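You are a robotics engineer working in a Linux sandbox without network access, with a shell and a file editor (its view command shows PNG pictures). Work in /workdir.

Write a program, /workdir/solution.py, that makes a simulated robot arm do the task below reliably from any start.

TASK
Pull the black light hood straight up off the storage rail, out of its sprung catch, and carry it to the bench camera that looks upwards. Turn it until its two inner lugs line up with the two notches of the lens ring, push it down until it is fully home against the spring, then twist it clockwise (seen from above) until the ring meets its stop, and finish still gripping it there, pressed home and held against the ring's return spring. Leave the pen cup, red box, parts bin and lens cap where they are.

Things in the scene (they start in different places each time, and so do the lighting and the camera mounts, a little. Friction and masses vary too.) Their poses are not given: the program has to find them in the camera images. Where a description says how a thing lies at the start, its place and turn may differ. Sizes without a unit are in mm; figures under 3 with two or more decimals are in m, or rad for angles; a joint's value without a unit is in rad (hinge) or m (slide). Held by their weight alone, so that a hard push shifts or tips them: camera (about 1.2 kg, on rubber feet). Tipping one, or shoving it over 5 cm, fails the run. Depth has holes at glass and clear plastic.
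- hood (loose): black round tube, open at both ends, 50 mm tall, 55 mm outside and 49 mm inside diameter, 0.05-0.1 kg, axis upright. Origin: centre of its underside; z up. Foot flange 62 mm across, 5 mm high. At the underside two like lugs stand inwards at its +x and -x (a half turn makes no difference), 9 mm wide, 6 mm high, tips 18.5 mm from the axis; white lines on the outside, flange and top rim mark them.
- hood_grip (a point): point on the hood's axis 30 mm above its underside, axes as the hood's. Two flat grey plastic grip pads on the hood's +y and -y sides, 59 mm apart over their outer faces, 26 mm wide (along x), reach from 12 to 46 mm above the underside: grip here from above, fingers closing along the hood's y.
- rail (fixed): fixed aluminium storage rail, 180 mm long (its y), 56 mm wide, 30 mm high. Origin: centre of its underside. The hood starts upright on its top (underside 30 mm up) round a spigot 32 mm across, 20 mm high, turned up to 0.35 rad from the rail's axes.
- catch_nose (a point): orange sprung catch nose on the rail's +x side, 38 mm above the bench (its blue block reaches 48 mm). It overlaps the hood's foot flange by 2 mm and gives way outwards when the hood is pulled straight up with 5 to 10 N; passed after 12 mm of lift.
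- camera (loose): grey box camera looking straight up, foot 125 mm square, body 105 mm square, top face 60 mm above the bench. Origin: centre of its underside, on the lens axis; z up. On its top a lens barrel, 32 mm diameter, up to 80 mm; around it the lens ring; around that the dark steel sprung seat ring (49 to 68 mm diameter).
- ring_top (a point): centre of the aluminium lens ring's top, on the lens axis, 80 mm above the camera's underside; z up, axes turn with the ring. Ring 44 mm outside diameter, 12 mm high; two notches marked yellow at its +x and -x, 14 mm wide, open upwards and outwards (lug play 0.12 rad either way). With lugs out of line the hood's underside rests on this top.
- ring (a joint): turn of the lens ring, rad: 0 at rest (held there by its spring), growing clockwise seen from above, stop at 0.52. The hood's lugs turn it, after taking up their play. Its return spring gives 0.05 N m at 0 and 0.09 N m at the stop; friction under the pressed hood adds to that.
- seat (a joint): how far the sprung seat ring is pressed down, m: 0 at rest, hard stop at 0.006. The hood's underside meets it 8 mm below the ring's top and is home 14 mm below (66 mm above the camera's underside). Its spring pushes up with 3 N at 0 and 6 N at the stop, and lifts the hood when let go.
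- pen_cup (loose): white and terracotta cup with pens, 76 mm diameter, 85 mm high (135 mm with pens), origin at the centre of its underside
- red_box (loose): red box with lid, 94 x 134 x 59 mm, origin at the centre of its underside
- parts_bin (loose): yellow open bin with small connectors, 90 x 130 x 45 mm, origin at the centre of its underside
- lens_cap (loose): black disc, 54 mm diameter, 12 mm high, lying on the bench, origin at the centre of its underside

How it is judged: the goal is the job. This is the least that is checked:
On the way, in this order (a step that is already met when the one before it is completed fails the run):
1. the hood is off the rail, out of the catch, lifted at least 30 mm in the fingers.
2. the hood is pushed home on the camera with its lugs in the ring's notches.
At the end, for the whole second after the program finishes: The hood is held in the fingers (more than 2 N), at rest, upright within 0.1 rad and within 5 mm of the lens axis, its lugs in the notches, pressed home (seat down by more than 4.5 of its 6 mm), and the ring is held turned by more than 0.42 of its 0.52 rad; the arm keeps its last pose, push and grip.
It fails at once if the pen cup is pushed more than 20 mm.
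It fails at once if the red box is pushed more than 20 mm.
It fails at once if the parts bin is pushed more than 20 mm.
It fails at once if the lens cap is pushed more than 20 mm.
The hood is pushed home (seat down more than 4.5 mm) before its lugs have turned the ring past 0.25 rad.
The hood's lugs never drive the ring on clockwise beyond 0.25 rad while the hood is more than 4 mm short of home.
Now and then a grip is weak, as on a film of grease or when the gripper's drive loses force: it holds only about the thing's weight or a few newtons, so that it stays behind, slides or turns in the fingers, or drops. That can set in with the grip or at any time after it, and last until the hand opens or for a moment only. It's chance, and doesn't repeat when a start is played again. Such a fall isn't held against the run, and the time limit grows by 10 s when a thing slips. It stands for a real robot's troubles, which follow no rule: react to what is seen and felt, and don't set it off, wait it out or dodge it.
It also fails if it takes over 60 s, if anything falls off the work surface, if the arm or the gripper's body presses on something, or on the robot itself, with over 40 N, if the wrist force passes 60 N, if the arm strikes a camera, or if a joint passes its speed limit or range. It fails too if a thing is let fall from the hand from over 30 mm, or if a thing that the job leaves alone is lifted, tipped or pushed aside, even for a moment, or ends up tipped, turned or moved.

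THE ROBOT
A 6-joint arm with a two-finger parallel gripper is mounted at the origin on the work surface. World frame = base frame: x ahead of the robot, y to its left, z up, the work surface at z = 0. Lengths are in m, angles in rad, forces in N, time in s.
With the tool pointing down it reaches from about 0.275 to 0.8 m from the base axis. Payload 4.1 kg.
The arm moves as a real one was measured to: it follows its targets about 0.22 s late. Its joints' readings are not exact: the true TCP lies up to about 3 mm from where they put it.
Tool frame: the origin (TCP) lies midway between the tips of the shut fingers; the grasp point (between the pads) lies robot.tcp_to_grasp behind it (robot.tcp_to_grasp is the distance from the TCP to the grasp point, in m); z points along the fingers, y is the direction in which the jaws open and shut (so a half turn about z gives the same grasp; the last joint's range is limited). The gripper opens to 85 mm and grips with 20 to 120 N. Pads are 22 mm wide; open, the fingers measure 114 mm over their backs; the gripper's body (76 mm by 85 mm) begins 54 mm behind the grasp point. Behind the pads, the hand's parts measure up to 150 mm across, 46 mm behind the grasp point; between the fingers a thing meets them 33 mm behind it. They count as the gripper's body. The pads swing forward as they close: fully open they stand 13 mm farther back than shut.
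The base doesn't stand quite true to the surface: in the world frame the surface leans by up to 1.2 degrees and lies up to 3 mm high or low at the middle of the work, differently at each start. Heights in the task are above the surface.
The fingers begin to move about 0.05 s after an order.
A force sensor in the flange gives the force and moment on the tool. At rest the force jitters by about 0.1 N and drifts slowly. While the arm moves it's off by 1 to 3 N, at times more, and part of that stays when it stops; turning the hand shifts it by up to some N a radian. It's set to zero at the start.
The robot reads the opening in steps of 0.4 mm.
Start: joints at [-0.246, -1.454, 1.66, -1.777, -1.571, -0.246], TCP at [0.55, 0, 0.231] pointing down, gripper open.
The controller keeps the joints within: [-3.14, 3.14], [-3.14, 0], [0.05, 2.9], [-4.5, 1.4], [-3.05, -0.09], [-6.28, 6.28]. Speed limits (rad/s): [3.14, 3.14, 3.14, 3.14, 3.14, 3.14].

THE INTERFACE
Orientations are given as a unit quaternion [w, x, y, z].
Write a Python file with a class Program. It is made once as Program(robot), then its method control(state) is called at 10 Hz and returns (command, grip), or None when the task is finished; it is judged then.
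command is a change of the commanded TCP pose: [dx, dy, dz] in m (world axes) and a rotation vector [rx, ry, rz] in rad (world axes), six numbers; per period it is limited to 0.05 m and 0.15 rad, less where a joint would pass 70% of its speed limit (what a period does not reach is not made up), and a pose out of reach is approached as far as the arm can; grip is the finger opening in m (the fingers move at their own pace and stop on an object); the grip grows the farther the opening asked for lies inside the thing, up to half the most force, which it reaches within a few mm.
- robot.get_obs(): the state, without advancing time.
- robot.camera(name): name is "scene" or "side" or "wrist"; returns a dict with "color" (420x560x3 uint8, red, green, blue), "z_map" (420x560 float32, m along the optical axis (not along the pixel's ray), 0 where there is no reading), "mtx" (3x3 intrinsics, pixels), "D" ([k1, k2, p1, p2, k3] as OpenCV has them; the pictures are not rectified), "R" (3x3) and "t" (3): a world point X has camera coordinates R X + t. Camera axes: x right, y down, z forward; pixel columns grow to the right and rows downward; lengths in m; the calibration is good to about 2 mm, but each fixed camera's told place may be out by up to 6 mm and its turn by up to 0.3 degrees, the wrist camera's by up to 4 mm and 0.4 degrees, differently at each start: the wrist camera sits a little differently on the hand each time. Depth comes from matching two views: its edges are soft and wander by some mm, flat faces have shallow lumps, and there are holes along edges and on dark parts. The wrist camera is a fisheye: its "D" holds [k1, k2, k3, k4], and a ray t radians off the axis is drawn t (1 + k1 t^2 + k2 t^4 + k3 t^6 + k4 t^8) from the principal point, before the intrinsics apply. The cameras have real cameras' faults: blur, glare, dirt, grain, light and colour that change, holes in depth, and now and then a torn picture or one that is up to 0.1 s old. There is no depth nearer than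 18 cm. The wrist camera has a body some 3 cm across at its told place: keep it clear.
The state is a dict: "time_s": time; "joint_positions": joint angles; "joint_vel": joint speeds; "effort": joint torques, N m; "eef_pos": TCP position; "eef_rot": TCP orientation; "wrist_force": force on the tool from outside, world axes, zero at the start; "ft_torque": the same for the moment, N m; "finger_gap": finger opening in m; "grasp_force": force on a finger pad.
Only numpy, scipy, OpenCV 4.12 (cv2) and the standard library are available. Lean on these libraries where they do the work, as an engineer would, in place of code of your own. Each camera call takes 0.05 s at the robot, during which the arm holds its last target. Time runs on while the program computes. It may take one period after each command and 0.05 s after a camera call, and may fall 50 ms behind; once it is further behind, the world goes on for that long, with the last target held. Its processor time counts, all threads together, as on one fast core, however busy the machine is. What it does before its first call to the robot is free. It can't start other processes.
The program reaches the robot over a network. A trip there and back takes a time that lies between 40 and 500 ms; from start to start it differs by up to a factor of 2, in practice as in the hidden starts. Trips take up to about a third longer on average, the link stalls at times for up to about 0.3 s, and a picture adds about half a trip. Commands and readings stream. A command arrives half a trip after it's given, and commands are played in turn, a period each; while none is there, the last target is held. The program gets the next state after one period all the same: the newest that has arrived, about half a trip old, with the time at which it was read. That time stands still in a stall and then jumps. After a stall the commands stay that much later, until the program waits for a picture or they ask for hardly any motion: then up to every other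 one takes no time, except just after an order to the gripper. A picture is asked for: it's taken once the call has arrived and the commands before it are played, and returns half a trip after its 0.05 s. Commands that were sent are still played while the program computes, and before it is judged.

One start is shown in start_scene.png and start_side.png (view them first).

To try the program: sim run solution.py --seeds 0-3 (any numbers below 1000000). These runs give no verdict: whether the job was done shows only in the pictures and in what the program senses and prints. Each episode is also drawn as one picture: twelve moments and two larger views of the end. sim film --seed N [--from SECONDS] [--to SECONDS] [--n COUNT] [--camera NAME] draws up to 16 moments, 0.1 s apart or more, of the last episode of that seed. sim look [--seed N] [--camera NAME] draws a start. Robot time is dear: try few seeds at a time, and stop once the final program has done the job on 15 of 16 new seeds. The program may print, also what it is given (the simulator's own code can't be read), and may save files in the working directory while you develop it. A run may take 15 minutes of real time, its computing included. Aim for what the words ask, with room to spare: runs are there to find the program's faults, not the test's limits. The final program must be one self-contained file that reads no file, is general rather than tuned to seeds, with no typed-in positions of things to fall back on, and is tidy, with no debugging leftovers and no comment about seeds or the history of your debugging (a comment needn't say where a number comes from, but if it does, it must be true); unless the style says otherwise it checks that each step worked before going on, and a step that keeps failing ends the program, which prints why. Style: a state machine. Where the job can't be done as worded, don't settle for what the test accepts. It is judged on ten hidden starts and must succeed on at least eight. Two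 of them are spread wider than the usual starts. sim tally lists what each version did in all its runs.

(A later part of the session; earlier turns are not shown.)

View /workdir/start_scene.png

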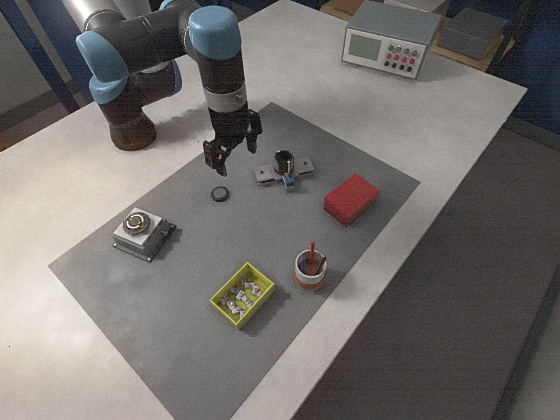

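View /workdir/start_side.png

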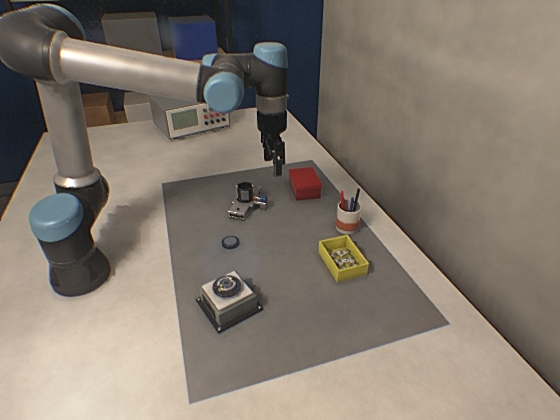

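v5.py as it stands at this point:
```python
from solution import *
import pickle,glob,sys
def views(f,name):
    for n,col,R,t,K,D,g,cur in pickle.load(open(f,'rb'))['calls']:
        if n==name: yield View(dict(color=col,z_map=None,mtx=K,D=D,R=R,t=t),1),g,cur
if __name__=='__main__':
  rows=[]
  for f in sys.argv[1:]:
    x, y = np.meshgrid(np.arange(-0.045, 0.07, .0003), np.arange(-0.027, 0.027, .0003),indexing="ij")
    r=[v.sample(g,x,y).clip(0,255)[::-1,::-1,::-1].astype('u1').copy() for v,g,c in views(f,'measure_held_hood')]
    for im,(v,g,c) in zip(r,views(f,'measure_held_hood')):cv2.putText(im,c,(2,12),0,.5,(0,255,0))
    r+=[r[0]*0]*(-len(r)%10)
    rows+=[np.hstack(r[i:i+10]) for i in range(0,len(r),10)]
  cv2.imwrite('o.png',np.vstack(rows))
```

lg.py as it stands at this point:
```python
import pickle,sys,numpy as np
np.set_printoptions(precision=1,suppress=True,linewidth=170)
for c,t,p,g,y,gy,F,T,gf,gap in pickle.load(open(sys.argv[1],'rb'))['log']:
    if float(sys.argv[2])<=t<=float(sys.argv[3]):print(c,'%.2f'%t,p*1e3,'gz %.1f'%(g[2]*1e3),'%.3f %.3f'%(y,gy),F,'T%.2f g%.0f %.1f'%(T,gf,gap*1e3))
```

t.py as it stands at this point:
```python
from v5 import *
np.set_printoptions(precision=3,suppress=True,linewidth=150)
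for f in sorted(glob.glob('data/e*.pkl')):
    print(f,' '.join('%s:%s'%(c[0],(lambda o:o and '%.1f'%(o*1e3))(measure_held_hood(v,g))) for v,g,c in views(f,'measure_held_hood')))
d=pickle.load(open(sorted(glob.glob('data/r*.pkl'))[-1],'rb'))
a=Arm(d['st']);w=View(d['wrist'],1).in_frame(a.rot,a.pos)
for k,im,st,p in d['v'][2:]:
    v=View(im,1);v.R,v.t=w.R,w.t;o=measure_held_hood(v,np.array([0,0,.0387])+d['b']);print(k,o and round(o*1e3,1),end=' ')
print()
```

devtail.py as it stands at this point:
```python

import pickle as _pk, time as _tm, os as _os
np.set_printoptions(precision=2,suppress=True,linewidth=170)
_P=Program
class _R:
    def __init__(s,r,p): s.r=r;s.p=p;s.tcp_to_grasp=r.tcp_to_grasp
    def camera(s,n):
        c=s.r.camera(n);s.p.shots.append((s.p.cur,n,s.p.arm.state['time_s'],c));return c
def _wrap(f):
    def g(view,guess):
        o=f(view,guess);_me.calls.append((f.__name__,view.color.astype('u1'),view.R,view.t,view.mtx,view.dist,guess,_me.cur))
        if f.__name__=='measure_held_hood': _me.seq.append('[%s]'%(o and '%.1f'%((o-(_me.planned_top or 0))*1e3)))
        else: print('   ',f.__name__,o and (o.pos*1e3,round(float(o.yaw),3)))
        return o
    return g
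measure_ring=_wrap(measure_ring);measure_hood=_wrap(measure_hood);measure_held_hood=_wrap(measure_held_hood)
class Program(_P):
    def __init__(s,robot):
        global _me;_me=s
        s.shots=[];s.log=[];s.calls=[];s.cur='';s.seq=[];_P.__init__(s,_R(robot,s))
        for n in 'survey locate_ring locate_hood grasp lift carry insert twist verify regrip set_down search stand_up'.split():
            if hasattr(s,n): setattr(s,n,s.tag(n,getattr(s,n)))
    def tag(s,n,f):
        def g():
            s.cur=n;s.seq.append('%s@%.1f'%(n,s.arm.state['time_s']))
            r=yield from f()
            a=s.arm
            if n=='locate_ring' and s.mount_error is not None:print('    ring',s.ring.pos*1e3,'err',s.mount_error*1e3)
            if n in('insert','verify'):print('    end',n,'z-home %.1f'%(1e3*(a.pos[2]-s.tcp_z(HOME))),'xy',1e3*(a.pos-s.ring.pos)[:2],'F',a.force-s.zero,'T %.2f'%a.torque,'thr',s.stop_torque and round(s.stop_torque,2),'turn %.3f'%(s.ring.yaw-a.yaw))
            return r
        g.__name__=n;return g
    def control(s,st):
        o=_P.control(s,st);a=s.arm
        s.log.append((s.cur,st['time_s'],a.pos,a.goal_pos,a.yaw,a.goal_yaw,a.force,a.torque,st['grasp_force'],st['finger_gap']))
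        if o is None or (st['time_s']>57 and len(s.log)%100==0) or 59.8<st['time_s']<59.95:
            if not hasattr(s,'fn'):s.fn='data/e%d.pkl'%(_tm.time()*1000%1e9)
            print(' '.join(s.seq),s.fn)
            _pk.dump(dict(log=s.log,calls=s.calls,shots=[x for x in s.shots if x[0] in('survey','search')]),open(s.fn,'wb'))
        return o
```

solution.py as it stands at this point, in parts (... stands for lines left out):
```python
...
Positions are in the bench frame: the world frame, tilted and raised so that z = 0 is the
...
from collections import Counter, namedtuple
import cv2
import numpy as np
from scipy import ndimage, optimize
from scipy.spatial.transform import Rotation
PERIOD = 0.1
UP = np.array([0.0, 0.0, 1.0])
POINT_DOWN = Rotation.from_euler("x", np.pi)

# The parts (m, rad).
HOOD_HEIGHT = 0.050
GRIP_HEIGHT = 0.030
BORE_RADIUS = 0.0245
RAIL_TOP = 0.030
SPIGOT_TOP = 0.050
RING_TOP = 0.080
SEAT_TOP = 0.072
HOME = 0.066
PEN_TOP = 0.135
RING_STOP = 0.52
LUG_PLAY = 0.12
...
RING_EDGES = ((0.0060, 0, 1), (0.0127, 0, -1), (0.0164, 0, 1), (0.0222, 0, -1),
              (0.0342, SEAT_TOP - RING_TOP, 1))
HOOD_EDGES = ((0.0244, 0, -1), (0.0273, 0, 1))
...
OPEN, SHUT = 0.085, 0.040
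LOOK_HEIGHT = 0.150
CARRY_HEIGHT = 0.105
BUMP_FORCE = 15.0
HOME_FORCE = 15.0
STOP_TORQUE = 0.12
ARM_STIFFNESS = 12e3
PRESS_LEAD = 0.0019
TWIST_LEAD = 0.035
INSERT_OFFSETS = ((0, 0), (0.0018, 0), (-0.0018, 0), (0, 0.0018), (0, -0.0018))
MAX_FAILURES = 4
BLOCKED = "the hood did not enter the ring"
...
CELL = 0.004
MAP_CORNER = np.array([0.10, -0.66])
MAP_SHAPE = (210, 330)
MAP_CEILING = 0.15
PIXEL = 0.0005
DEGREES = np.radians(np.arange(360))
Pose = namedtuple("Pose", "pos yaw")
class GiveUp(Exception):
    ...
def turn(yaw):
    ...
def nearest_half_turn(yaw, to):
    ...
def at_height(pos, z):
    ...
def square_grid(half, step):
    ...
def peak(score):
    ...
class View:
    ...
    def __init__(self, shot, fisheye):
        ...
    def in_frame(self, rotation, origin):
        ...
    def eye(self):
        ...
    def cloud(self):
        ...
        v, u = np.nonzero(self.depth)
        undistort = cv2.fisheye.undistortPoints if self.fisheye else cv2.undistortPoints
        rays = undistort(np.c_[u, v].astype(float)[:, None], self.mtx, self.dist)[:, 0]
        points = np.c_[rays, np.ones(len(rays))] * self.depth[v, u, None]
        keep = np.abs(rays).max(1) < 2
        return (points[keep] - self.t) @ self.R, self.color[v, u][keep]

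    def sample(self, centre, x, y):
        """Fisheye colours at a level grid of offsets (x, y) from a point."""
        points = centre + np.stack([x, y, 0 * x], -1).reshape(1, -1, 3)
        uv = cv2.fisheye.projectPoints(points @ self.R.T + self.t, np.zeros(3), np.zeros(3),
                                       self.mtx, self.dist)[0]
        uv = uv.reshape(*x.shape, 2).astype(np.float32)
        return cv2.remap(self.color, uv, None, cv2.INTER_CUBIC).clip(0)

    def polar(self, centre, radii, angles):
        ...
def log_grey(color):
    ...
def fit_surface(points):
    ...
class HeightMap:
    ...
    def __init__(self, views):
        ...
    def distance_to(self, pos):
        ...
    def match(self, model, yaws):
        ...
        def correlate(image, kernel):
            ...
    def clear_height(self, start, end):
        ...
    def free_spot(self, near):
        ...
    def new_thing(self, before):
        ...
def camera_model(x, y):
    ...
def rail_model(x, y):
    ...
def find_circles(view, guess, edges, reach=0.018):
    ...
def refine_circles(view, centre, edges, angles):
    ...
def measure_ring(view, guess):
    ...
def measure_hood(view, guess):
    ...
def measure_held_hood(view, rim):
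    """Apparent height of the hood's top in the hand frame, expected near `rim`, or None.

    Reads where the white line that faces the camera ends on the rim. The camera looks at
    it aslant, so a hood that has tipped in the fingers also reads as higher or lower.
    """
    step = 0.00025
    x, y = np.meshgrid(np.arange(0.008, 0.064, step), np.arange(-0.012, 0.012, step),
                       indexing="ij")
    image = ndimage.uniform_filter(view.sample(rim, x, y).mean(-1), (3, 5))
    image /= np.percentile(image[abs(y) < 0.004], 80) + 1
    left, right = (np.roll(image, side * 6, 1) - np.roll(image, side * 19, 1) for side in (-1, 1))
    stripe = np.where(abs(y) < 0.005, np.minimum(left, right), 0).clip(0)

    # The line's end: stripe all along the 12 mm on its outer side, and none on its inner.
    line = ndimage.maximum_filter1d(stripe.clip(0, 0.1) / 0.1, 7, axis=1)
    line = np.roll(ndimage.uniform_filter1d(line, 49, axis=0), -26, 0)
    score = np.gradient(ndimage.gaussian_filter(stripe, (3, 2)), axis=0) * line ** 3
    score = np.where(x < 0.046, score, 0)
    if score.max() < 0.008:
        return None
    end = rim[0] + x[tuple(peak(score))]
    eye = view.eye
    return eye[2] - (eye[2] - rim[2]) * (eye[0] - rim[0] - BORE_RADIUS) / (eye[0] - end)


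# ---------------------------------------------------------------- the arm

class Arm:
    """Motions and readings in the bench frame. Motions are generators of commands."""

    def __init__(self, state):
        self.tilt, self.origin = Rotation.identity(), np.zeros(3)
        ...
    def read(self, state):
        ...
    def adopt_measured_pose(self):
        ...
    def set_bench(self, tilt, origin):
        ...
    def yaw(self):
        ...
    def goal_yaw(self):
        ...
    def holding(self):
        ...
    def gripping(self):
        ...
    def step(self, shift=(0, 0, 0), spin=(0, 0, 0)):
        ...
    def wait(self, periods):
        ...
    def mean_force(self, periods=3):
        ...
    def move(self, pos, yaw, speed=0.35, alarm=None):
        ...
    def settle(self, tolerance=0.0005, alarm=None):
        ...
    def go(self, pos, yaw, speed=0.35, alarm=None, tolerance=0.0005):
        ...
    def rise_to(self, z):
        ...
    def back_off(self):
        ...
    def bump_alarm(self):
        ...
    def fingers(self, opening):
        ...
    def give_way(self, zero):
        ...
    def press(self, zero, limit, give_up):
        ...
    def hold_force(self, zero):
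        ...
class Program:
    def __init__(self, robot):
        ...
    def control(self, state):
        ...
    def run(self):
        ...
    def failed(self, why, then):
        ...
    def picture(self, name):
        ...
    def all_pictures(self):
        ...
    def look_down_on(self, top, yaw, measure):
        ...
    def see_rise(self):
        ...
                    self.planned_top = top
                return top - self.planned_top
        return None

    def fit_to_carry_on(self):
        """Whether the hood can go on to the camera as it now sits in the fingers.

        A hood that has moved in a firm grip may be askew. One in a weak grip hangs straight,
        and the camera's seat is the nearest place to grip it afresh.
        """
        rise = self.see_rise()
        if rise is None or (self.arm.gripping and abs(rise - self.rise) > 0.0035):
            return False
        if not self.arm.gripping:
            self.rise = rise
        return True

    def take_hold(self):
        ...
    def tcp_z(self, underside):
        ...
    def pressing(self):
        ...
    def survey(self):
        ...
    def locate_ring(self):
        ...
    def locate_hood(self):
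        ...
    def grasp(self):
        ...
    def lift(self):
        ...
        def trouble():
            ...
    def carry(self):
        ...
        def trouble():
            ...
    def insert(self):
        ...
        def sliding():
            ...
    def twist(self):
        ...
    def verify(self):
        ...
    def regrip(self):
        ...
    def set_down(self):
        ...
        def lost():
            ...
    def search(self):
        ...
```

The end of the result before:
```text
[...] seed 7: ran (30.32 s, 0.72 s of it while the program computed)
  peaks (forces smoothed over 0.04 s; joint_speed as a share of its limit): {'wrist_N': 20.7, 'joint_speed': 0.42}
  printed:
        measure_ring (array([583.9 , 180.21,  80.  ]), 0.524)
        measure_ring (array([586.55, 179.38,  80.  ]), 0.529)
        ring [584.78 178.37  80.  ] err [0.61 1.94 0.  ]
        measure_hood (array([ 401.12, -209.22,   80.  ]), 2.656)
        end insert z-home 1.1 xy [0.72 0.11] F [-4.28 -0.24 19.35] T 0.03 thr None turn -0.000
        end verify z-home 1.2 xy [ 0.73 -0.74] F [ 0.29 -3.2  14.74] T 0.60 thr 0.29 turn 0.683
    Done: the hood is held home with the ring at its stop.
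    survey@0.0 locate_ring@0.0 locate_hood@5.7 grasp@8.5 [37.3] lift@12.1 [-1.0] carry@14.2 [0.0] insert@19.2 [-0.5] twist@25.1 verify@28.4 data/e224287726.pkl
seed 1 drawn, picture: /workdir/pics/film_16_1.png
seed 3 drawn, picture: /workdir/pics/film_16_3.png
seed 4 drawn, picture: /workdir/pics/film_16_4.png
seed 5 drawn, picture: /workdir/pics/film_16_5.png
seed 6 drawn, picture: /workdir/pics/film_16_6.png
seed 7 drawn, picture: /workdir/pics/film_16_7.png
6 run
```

```bash
cd /workdir; sed -i "s/(_tm.time()\*1000%1e9)/int.from_bytes(_os.urandom(3),'big')/" devtail.py; python3 v5.py data/e224281872.pkl; python3 -c "
import cv2;i=cv2.imread('o.png')[:230];cv2.imwrite('o.png',cv2.resize(i,None,fx=1.1,fy=1.1))"; python3 lg.py data/e224281872.pkl 44.5 52 | awk 'NR%2'; python3 lg.py data/e224287744.pkl 11.5 14.5
```

View /workdir/o.png

```text
grasp 44.57 [562.2 285.8  17.6] gz 11.3 -0.726 -0.726 [ 3.5 -1.2  0.5] T-0.14 g0 85.0
grasp 44.76 [562.2 285.8  12.7] gz 11.3 -0.726 -0.726 [ 3.7 -1.4 -0.3] T-0.14 g0 85.0
grasp 44.97 [562.2 285.8  11.5] gz 11.3 -0.726 -0.726 [ 3.1 -0.8 -0. ] T-0.14 g0 85.0
grasp 45.17 [562.2 285.8  11.3] gz 11.3 -0.726 -0.726 [ 3.  -0.8  0.5] T-0.12 g0 65.7
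lift 45.36 [562.4 285.8  11.7] gz 12.3 -0.726 -0.726 [ 3.  -0.3  3.5] T-0.12 g67 57.9
lift 45.75 [562.4 285.8  11.7] gz 18.4 -0.726 -0.726 [ 3.3 -0.5  3.1] T-0.11 g67 57.9
lift 45.96 [562.1 285.7  13. ] gz 25.7 -0.726 -0.726 [ 2.3 -0.4 -0.1] T-0.10 g67 57.9
lift 46.16 [562.1 285.8  18.3] gz 29.3 -0.726 -0.726 [ 3.4 -0.5 -0.4] T-0.13 g67 57.9
lift 46.35 [562.2 285.8  24.5] gz 40.3 -0.726 -0.726 [ 3.2 -1.  -0.5] T-0.14 g67 57.9
lift 46.56 [562.1 285.7  29.5] gz 65.8 -0.726 -0.726 [ 3.5 -0.6 -0.9] T-0.13 g67 57.9
lift 46.76 [562.1 285.8  41.6] gz 94.1 -0.726 -0.726 [ 3.3 -0.1 -1. ] T-0.12 g67 57.9
lift 46.96 [562.4 285.8  64.7] gz 113.8 -0.726 -0.726 [ 3.  -0.2 -0.9] T-0.12 g67 57.9
lift 47.16 [562.5 285.8  90.9] gz 116.8 -0.726 -0.726 [ 3.1 -0.8 -0.8] T-0.13 g67 57.9
carry 47.35 [562.4 285.8 108.9] gz 118.4 -0.726 -0.726 [ 3.  -0.1 -1.2] T-0.12 g4 59.0
carry 47.76 [562.2 285.8 116.6] gz 120.0 -0.726 -0.726 [ 3.3 -0.3 -0.1] T-0.14 g71 57.9
carry 47.95 [562.1 285.7 118.3] gz 120.0 -0.726 -0.726 [ 3.3  0.  -0.2] T-0.12 g71 57.9
carry 48.15 [557.8 279.2 119.7] gz 120.0 -0.726 -0.725 [ 3.5  0.8 -1. ] T-0.14 g71 57.9
carry 48.34 [542.9 257.  120.1] gz 120.0 -0.726 -0.725 [ 3.6 -0.9 -0.2] T-0.14 g71 57.9
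carry 48.56 [517.7 219.3 120.5] gz 120.0 -0.725 -0.725 [ 2.4 -0.7  0.5] T-0.11 g71 57.9
carry 48.75 [496.6 188.7 120.5] gz 120.0 -0.725 -0.725 [ 2.8 -1.1 -1.1] T-0.12 g71 57.9
carry 48.96 [484.7 172.4 120.2] gz 120.0 -0.725 -0.725 [ 3.1 -2.  -0.1] T-0.14 g71 57.9
carry 49.35 [481.6 168.2 120. ] gz 112.5 -0.725 -0.725 [ 3.2 -0.9 -0.8] T-0.12 g71 57.9
carry 49.54 [481.5 168.2 119.2] gz 105.0 -0.725 -0.725 [ 2.8 -1.  -0.5] T-0.11 g71 57.9
carry 49.75 [481.5 168.1 112.6] gz 105.0 -0.725 -0.725 [ 2.1 -0.9  1.6] T-0.11 g71 57.9
carry 49.94 [481.4 168.1 106.9] gz 105.0 -0.725 -0.725 [ 3.1 -0.9  1. ] T-0.10 g71 57.9
carry 50.14 [481.4 168.1 105.3] gz 105.0 -0.725 -0.725 [ 2.9 -1.2  0.2] T-0.11 g71 57.9
carry 50.35 [481.4 168.1 105. ] gz 105.0 -0.725 -0.725 [ 2.8 -1.   0.6] T-0.10 g71 57.9
insert 50.55 [481.5 168.1 105. ] gz 103.6 -0.725 -0.725 [ 3.  -1.4  0.8] T-0.11 g71 57.9
insert 50.75 [481.5 168.1 104.7] gz 102.8 -0.725 -0.725 [ 2.8 -1.1  0.2] T-0.11 g71 57.9
insert 50.95 [481.5 168.1 103.7] gz 101.8 -0.725 -0.725 [ 2.7 -0.9 -0.4] T-0.11 g71 57.9
insert 51.14 [481.5 168.1 102.9] gz 101.0 -0.725 -0.725 [ 3.2 -1.5  0.1] T-0.12 g71 57.9
insert 51.35 [481.5 168.1 101.9] gz 100.0 -0.725 -0.725 [ 2.8 -0.9 -0.2] T-0.13 g71 57.9
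insert 51.55 [481.5 168.1 101. ] gz 99.1 -0.725 -0.725 [ 2.8 -0.6 -0.4] T-0.12 g71 57.9
insert 51.75 [481.5 168.1 100.1] gz 98.2 -0.725 -0.725 [ 3.1 -0.5 -0.1] T-0.14 g71 57.9
insert 51.94 [481.5 168.1  99.2] gz 97.3 -0.725 -0.725 [ 2.6 -0.1  0.2] T-0.10 g71 57.9
grasp 11.53 [644.1 220.9  43.4] gz 41.3 -0.538 -0.538 [-0.3  2.9 -0.4] T-0.03 g0 85.0
grasp 11.62 [644.2 220.9  42.2] gz 41.3 -0.538 -0.538 [ 0.   2.9 -0. ] T-0.03 g0 85.0
grasp 11.72 [644.2 220.9  41.7] gz 41.3 -0.538 -0.538 [0.6 3.  0.1] T-0.04 g0 85.0
grasp 11.82 [644.2 220.9  41.5] gz 41.3 -0.538 -0.538 [0.7 2.8 0. ] T-0.04 g0 81.6
grasp 11.92 [644.2 220.9  41.4] gz 41.3 -0.538 -0.538 [0.4 2.9 0.3] T-0.03 g0 68.3
grasp 12.03 [644.5 220.9  41.8] gz 41.3 -0.538 -0.538 [ 0.4  2.4 -0.7] T-0.03 g66 58.2
lift 12.13 [644.4 220.9  41.7] gz 42.3 -0.538 -0.538 [0.2 2.5 3.4] T-0.03 g67 58.2
lift 12.44 [644.2 220.9  41.4] gz 44.9 -0.538 -0.538 [0.7 2.7 0.5] T-0.02 g1 59.0
lift 12.53 [644.2 220.9  41.4] gz 48.4 -0.538 -0.538 [0.9 2.5 0.3] T-0.02 g1 59.0
lift 12.63 [644.1 220.9  41.7] gz 52.2 -0.538 -0.538 [0.7 2.8 0.3] T-0.03 g1 59.0
lift 12.73 [644.1 220.9  42.9] gz 55.7 -0.538 -0.538 [ 0.5  2.7 -0.2] T-0.03 g1 59.0
lift 12.84 [644.2 220.9  45.5] gz 58.3 -0.538 -0.538 [ 0.2  2.5 -0.3] T-0.04 g1 59.0
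lift 12.94 [644.2 220.9  48.6] gz 59.3 -0.538 -0.538 [-0.9  2.3 -0.2] T-0.03 g1 59.0
lift 13.03 [644.2 220.9  51.7] gz 63.5 -0.538 -0.538 [-0.3  2.9 -0.3] T-0.03 g1 59.0
lift 13.14 [644.2 220.9  55. ] gz 74.1 -0.538 -0.538 [-0.3  3.4  0. ] T-0.05 g1 59.0
lift 13.24 [644.2 220.9  57.4] gz 87.8 -0.538 -0.538 [-0.3  3.5 -0. ] T-0.02 g1 59.0
lift 13.34 [644.1 220.9  60.4] gz 101.5 -0.538 -0.538 [-0.9  3.7  0. ] T-0.05 g1 59.0
lift 13.43 [644.1 220.9  65.8] gz 112.1 -0.538 -0.538 [-0.2  4.1 -1.5] T-0.03 g1 59.0
lift 13.54 [644.2 220.9  76. ] gz 116.3 -0.538 -0.538 [-0.1  2.6 -2. ] T-0.02 g3 54.9
search 13.64 [644.4 220.9  87.8] gz 116.3 -0.538 -0.538 [-0.7  4.5 -0.3] T-0.05 g0 41.6
search 13.73 [644.4 220.9  98.4] gz 116.3 -0.538 -0.538 [0.  2.6 0.1] T-0.04 g0 40.1
search 13.84 [644.5 220.9 107.9] gz 116.3 -0.538 -0.538 [0.7 2.8 0.6] T-0.02 g0 47.1
search 13.94 [644.4 220.9 112.7] gz 116.3 -0.538 -0.538 [ 0.2  2.5 -0. ] T-0.03 g0 61.6
search 14.03 [644.3 220.9 114.7] gz 116.3 -0.538 -0.538 [-0.   2.5  0.6] T-0.02 g0 74.6
search 14.14 [644.2 220.9 115.7] gz 124.0 -0.538 -0.538 [0.2 2.8 0.3] T-0.02 g0 85.0
search 14.24 [644.2 220.9 116.1] gz 142.2 -0.538 -0.538 [ 0.   2.8 -0.3] T-0.03 g0 85.0
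search 14.33 [644.1 220.9 116.3] gz 164.1 -0.538 -0.538 [-0.1  2.8 -0.9] T-0.03 g0 85.0
search 14.43 [644.1 220.9 118.9] gz 182.3 -0.538 -0.538 [ 0.5  2.5 -0.7] T-0.03 g0 85.0
```

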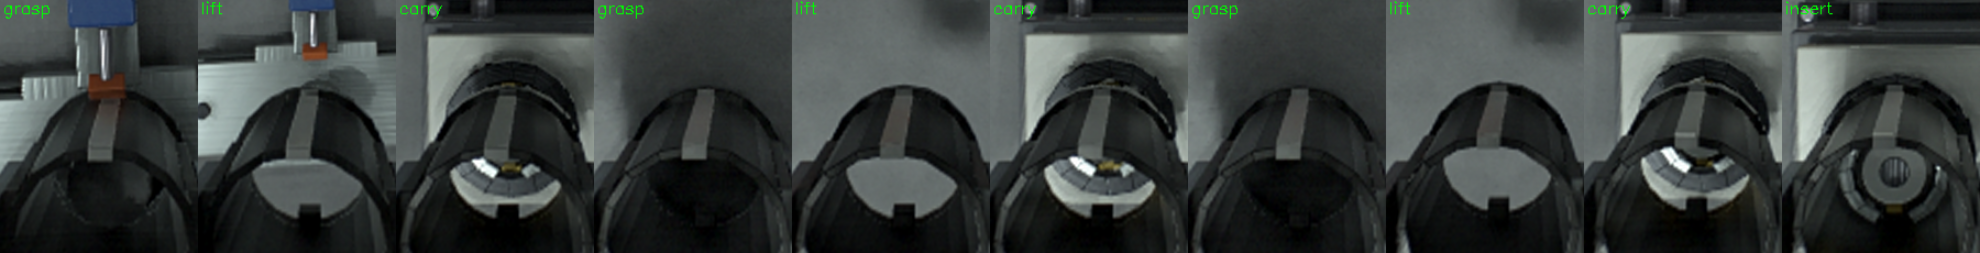

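```bash
cd /workdir; python3 - <<'E'
s=open('solution.py').read()
def rep(a,b):
    global s
    assert s.count(a)==1,(s.count(a),a)
    s=s.replace(a,b)
def between(a,b,new):
    global s
    i=s.index(a);j=s.index(b,i);s=s[:i]+new+s[j:]
between("    def sample(self","    def polar",'''    def sample(self, centre, x, y, z=0.0):
        """Fisheye colours at a grid of offsets from a point."""
        points = centre + np.stack(np.broadcast_arrays(x, y, z), -1)
        uv = cv2.fisheye.projectPoints(points.reshape(1, -1, 3) @ self.R.T + self.t,
                                       np.zeros(3), np.zeros(3), self.mtx, self.dist)[0]
        uv = uv.reshape(*points.shape[:2], 2).astype(np.float32)
        return cv2.remap(self.color, uv, None, cv2.INTER_CUBIC).clip(0)

''')
between("    step = 0.00025\n","# ---------------------------------------------------------------- the arm",'''    heights = np.arange(-0.060, 0.030, PIXEL)
    z, y = np.meshgrid(heights, np.arange(-0.010, 0.010, PIXEL / 2), indexing="ij")
    image = ndimage.uniform_filter(view.sample(rim, HOOD_RADIUS, y, z).mean(-1), (1, 5))
    left, right = (np.roll(image, side * 6, 1) - np.roll(image, side * 20, 1) for side in (-1, 1))
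    stripe = np.where(abs(y) < 0.004, np.minimum(left, right), 0).clip(0)

    on_line = (heights > -0.038) & (heights < -0.016)
    levels = np.median(stripe[on_line], 0)
    column = ndimage.gaussian_filter1d(levels, 3).argmax()
    if levels[column] < 0.15 * np.median(image[on_line, column]) + 2:
        return None
    present = (stripe[:, column] / levels[column]).clip(0, 1)
    # The end has line all along the 20 mm below it and none on the 6 mm above.
    ending = ndimage.correlate1d(present, np.r_[np.full(40, 1 / 40), np.full(12, -1 / 12)],
                                 origin=14, mode="nearest")
    if ending.max() < 0.45:
        return None
    return rim[2] + heights[ending.argmax()]


''')
rep("BORE_RADIUS = 0.0245","HOOD_RADIUS = 0.0275")
rep('''Apparent height of the hood's top in the hand frame, expected near `rim`, or None.

    Reads where the white line that faces the camera ends on the rim. The camera looks at
    it aslant, so a hood that has tipped in the fingers also reads as higher or lower.''','''Hand-frame height at which the hood's nearer white line seems to end, or None.

    `rim` is where the hood's top is expected. The camera looks at it aslant, so a hood that
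    has tipped in the fingers also reads as higher or lower.''')
rep("abs(rise - self.rise) > 0.0035","rise < self.rise - 0.004")
rep("A hood that has moved in a firm grip may be askew.","A hood that has sagged in a firm grip may be askew.")
rep("            self.rise = rise\n        return True","            self.rise = min(rise, self.rise)\n        return True")
open('solution.py','w').write(s)
E
python3 t.py
```

```text
data/e223957189.pkl 
data/e223967441.pkl g:42.7 l:41.7 c:41.2 i:44.2 v:42.7
data/e223993894.pkl g:49.2 l:47.7 l:47.7 l:49.2 c:49.2 c:49.2 l:44.2 l:44.2
data/e224008131.pkl g:48.2 l:46.7 c:49.2 i:49.2 v:48.2 v:48.2 r:44.7 r:44.7 l:49.2 c:48.2 i:49.7 i:49.7 v:49.2 v:48.7 r:46.7 r:46.7 r:46.7 r:46.7
data/e224259338.pkl g:47.7 l:46.7 c:49.2 i:49.2
data/e224262152.pkl g:49.2 l:47.7 c:49.2 i:47.7
data/e224281872.pkl g:42.2 l:40.7 c:39.7 g:41.2 l:39.7 c:46.7 g:41.2 l:33.7 c:33.2 i:33.7
Traceback (most recent call last):
  File "/workdir/t.py", line 4, in <module>
    print(f,' '.join('%s:%s'%(c[0],(lambda o:o and '%.1f'%(o*1e3))(measure_held_hood(v,g))) for v,g,c in views(f,'measure_held_hood')))
            ~~~~~~~~^^^^^^^^^^^^^^^^^^^^^^^^^^^^^^^^^^^^^^^^^^^^^^^^^^^^^^^^^^^^^^^^^^^^^^^^^^^^^^^^^^^^^^^^^^^^^^^^^^^^^^^^^^^^^^^^^^
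  File "/workdir/t.py", line 4, in <genexpr>
    print(f,' '.join('%s:%s'%(c[0],(lambda o:o and '%.1f'%(o*1e3))(measure_held_hood(v,g))) for v,g,c in views(f,'measure_held_hood')))
                                                                                                         ~~~~~^^^^^^^^^^^^^^^^^^^^^^^
  File "/workdir/v5.py", line 4, in views
    for n,col,R,t,K,D,g,cur in pickle.load(open(f,'rb'))['calls']:
                               ~~~~~~~~~~~^^^^^^^^^^^^^^
_pickle.UnpicklingError: invalid load key, '\x00'.
```

```bash
cd /workdir; rm data/e224287726.pkl; cat > mk.sh <<'E'
# usage: mk.sh out state tick opening
cat solution.py devtail.py > $1
cat >> $1 <<F
_Q=Program
class Program(_Q):
    k=0;on=False;used=False
    def control(s,st):
        o=_Q.control(s,st)
        if o is None: return o
        if s.cur=='$2' and not s.used:
            s.k+=1
            if s.k>=$3: s.on=s.used=True;s.t0=st['time_s'];print('    INJECT',st['time_s'],s.arm.pos*1e3)
        if s.on and (o[1]==OPEN or ($4>.06 and st['time_s']>s.t0+.4)): s.on=False
        return (o[0],$4) if s.on else o
F
E
sh mk.sh d1.py lift 13 0.064; sh mk.sh d2.py carry 4 0.064; sh mk.sh d3.py carry 12 0.064; sh mk.sh d4.py twist 9 0.0595
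sim run d1.py --seeds 8 & sleep 1; wait; sim run d2.py --seeds 9;  sim run d3.py --seeds 10; sim run d4.py --seeds 11
```

```text
seed 8: stopped at 60.00 s: out of time (60.0 s, 0.91 s of it while the program computed)
  peaks (forces smoothed over 0.04 s; joint_speed as a share of its limit): {'wrist_N': 34.77, 'joint_speed': 0.43}
  printed:
        measure_ring (array([ 427.28, -117.61,   80.  ]), -0.198)
        measure_ring (array([ 425.77, -117.77,   80.  ]), -0.196)
        ring [ 426.61 -118.5    80.  ] err [-0.12  1.11  0.  ]
        measure_hood (array([462.34, 323.1 ,  80.  ]), 0.13)
        INJECT 13.725 [462.79 322.1   65.37]
    14.5 s: the hood stayed behind; next: search
        measure_hood (array([464.49, 320.39,  79.04]), 0.083)
    23.5 s: the hood shifted in the fingers; next: set_down
        measure_hood (array([342.1 , 291.68,  50.  ]), 0.083)
    39.7 s: the hood shifted in the fingers; next: set_down
        measure_hood (array([342.55, 292.08,  50.  ]), 0.088)
    55.3 s: the hood shifted in the fingers; next: set_down
    survey@0.0 locate_ring@0.0 locate_hood@5.9 grasp@8.9 [58.2] lift@12.3 search@14.5 locate_hood@16.0 grasp@17.9 [-8.0] lift@21.1 [-9.5] set_down@23.5 locate_hood@31.4 grasp@33.3 [-9.0] lift@37.0 [-10.5] set_down@39.7 locate_hood@46.9 grasp@48.8 [-9.0] lift@52.6 [-10.5] set_down@55.3 data/e13681707.pkl
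    survey@0.0 locate_ring@0.0 locate_hood@5.9 grasp@8.9 [58.2] lift@12.3 search@14.5 locate_hood@16.0 grasp@17.9 [-8.0] lift@21.1 [-9.5] set_down@23.5 locate_hood@31.4 grasp@33.3 [-9.0] lift@37.0 [-10.5] set_down@39.7 locate_hood@46.9 grasp@48.8 [-9.0] lift@52.6 [-10.5] set_down@55.3 data/e13681707.pkl
seed 8 drawn, picture: /workdir/pics/film_17_8.png
1 run
seed 9: ran (42.49 s, 1.43 s of it while the program computed)
  peaks (forces smoothed over 0.04 s; joint_speed as a share of its limit): {'wrist_N': 5.87, 'joint_speed': 0.45}
  printed:
        measure_ring (array([644.45, 110.91,  80.  ]), 0.683)
        measure_ring (array([645.95, 112.69,  80.  ]), 0.677)
        ring [644.25 112.61  80.  ] err [ 1.3 -1.1  0. ]
        measure_hood (array([ 446.83, -280.74,   80.  ]), -0.003)
        INJECT 14.75 [ 445.28 -280.    116.22]
    15.8 s: the hood was lost or knocked on the way; next: set_down
        measure_hood None
        measure_hood None
    20.8 s: no upright hood was seen; next: search
        measure_hood None
        measure_hood None
    25.1 s: no upright hood was seen; next: search
        measure_hood None
        measure_hood None
    29.7 s: no upright hood was seen; next: search
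        measure_hood None
        measure_hood None
    33.9 s: no upright hood was seen; next: search
        measure_hood None
        measure_hood None
    Giving up in locate_hood: no upright hood was seen, 5 times.
    survey@0.0 locate_ring@0.0 locate_hood@6.0 grasp@8.8 [48.2] lift@12.1 [-1.5] carry@14.1 set_down@15.8 search@15.9 locate_hood@17.8 search@20.8 locate_hood@22.0 search@25.1 locate_hood@26.2 search@29.7 locate_hood@31.0 search@33.9 locate_hood@35.2 data/e1015155.pkl
seed 9 drawn, picture: /workdir/pics/film_18_9.png
1 run
seed 10: ran (41.19 s, 1.4 s of it while the program computed)
  peaks (forces smoothed over 0.04 s; joint_speed as a share of its limit): {'wrist_N': 7.29, 'joint_speed': 0.45}
  printed:
        measure_ring (array([ 463.96, -215.95,   80.  ]), 0.557)
        measure_ring (array([ 468.48, -213.68,   80.  ]), 0.56)
        ring [ 467.45 -217.24   80.  ] err [-1.67  3.32  0.  ]
        measure_hood (array([458.31, 109.28,  80.  ]), 2.765)
        INJECT 16.2833 [462.14   5.8  171.28]
    17.2 s: the hood was lost or knocked on the way; next: set_down
        measure_hood None
        measure_hood None
    21.6 s: no upright hood was seen; next: search
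        measure_hood None
        measure_hood None
    25.6 s: no upright hood was seen; next: search
        measure_hood None
        measure_hood None
    31.9 s: no upright hood was seen; next: search
        measure_hood None
        measure_hood None
    35.8 s: no upright hood was seen; next: search
        measure_hood None
        measure_hood None
    Giving up in locate_hood: no upright hood was seen, 5 times.
    survey@0.0 locate_ring@0.0 locate_hood@6.2 grasp@8.4 [40.2] lift@12.4 [-0.5] carry@14.9 set_down@17.2 search@17.2 locate_hood@18.7 search@21.6 locate_hood@22.8 search@25.6 locate_hood@26.8 search@31.9 locate_hood@33.0 search@35.8 locate_hood@37.0 data/e2674821.pkl
seed 10 drawn, picture: /workdir/pics/film_19_10.png
1 run
seed 11: ran (37.57 s, 0.73 s of it while the program computed)
  peaks (forces smoothed over 0.04 s; joint_speed as a share of its limit): {'wrist_N': 30.63, 'joint_speed': 0.44}
  printed:
        measure_ring (array([ 342.96, -248.54,   80.  ]), -0.577)
        measure_ring (array([ 341.24, -245.05,   80.  ]), -0.584)
        ring [ 343.98 -245.87   80.  ] err [-2.56 -1.27  0.  ]
        measure_hood (array([431.77, 137.18,  80.  ]), 2.699)
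        end insert z-home -0.2 xy [ 0.63 -0.73] F [-2.01  1.39 23.57] T -0.01 thr None turn -0.000
        INJECT 27.1667 [ 344.26 -246.68   77.21]
    27.4 s: the grip gave way in the twist; next: regrip
        end insert z-home 1.1 xy [ 0.54 -0.64] F [-0.97  3.2  23.77] T 0.00 thr None turn -0.000
        end verify z-home 1.3 xy [ 0.08 -0.62] F [-3.92  0.54 14.99] T 0.55 thr 0.28 turn 0.651
    Done: the hood is held home with the ring at its stop.
    survey@0.0 locate_ring@0.0 locate_hood@6.6 grasp@9.1 [42.2] lift@12.3 [-1.0] carry@14.6 [-1.5] insert@20.5 [1.5] twist@26.4 regrip@27.4 [1.0] insert@30.1 [1.0] twist@32.9 verify@35.6 data/e15619459.pkl
seed 11 drawn, picture: /workdir/pics/film_20_11.png
1 run
```

```bash
cd /workdir; python3 v5.py data/e13681707.pkl; cat > v6.py <<'E'
from v5 import *
rows=[]
for f in sys.argv[1:]:
    r=[v.sample(g,*square_grid(150,.0006)).clip(0,255)[::-1,::-1,::-1].astype('u1') for v,g,c in views(f,'measure_hood')][:4]
    sh=[s for s in pickle.load(open(f,'rb'))['shots'] if s[0]=='search']
    r+=[cv2.resize(s[3]['color'][...,::-1],(401,301)) for s in sh[:1]]
    im=np.hstack(r);rows.append(np.pad(im,((0,0),(0,1700-im.shape[1]),(0,0))))
cv2.imwrite('o2.png',np.vstack(rows))
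E
python3 v6.py data/e13681707.pkl data/e1015155.pkl data/e2674821.pkl
```

View /workdir/o.png

View /workdir/o2.png

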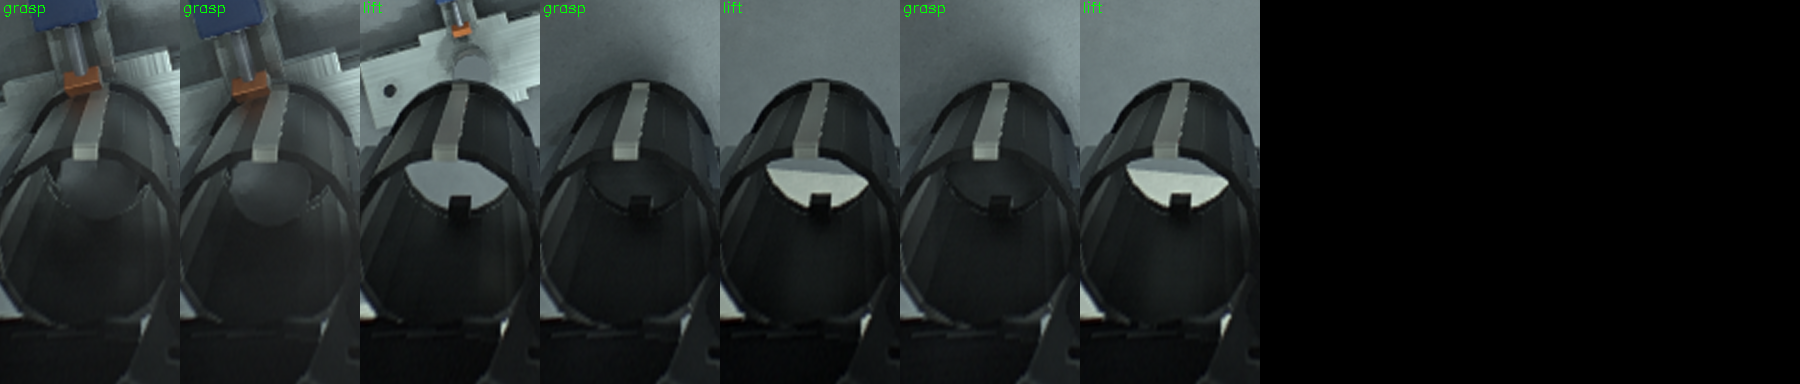

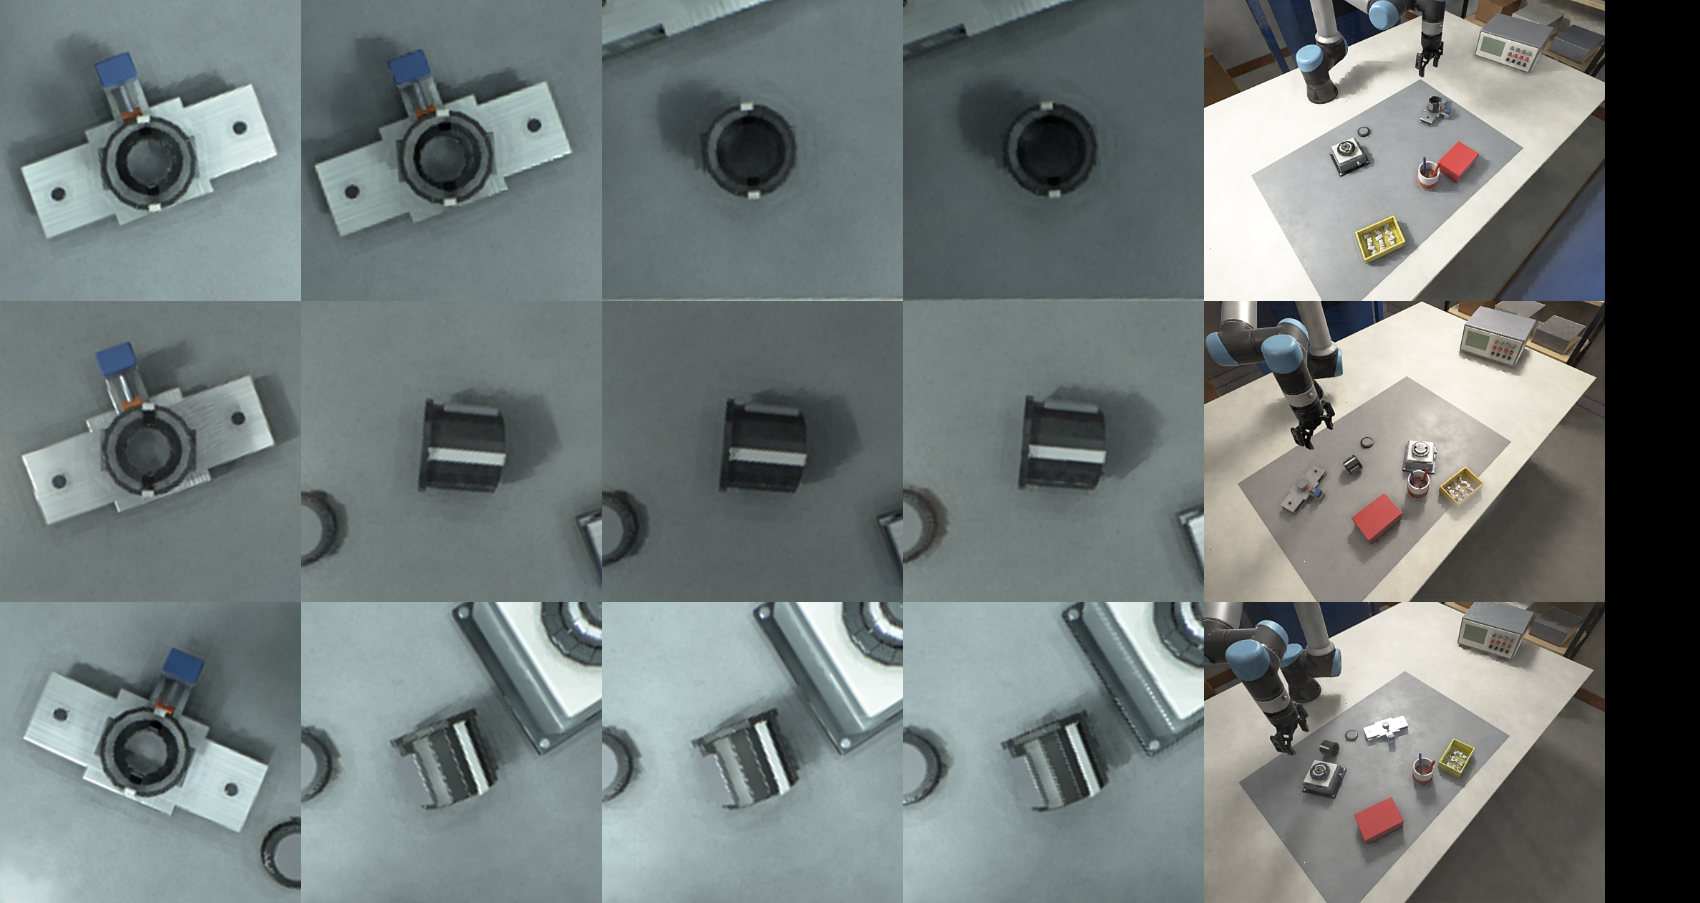

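```bash
cd /workdir; cat > t3.py <<'E'
from v5 import *
ims=[]
for f in ['data/e13681707.pkl','data/e224281872.pkl','data/e15619459.pkl','data/e224262152.pkl','data/e223967441.pkl']:
  for view,rim,c in list(views(f,'measure_held_hood'))[:6]:
    heights = np.arange(-0.060, 0.030, PIXEL)
    z, y = np.meshgrid(heights, np.arange(-0.010, 0.010, PIXEL / 2), indexing="ij")
    image = ndimage.uniform_filter(view.sample(rim, HOOD_RADIUS, y, z).mean(-1), (1, 5))
    left, right = (np.roll(image, side * 6, 1) - np.roll(image, side * 20, 1) for side in (-1, 1))
    stripe = np.where(abs(y) < 0.004, np.minimum(left, right), 0).clip(0)
    on_line = (heights > -0.038) & (heights < -0.016)
    levels = np.median(stripe[on_line], 0)
    column = ndimage.gaussian_filter1d(levels, 3).argmax()
    im=np.dstack([np.hstack([image*1.5,image[:,:50]*0])]*3).clip(0,255).astype('u1')
    for i,s in enumerate(stripe[:,column]/levels[column]): im[i,80+min(49,int(s*15))]=(0,255,0)
    im[:,column]=(0,0,255);im[:,95]=90
    ims.append(im)
ims+=[ims[0]*0]*(-len(ims)%9)
cv2.imwrite('o.png',cv2.resize(np.vstack([np.hstack(ims[i:i+9]) for i in range(0,len(ims),9)]),None,fx=1.6,fy=1.6))
E
python3 t3.py
```

View /workdir/o.png

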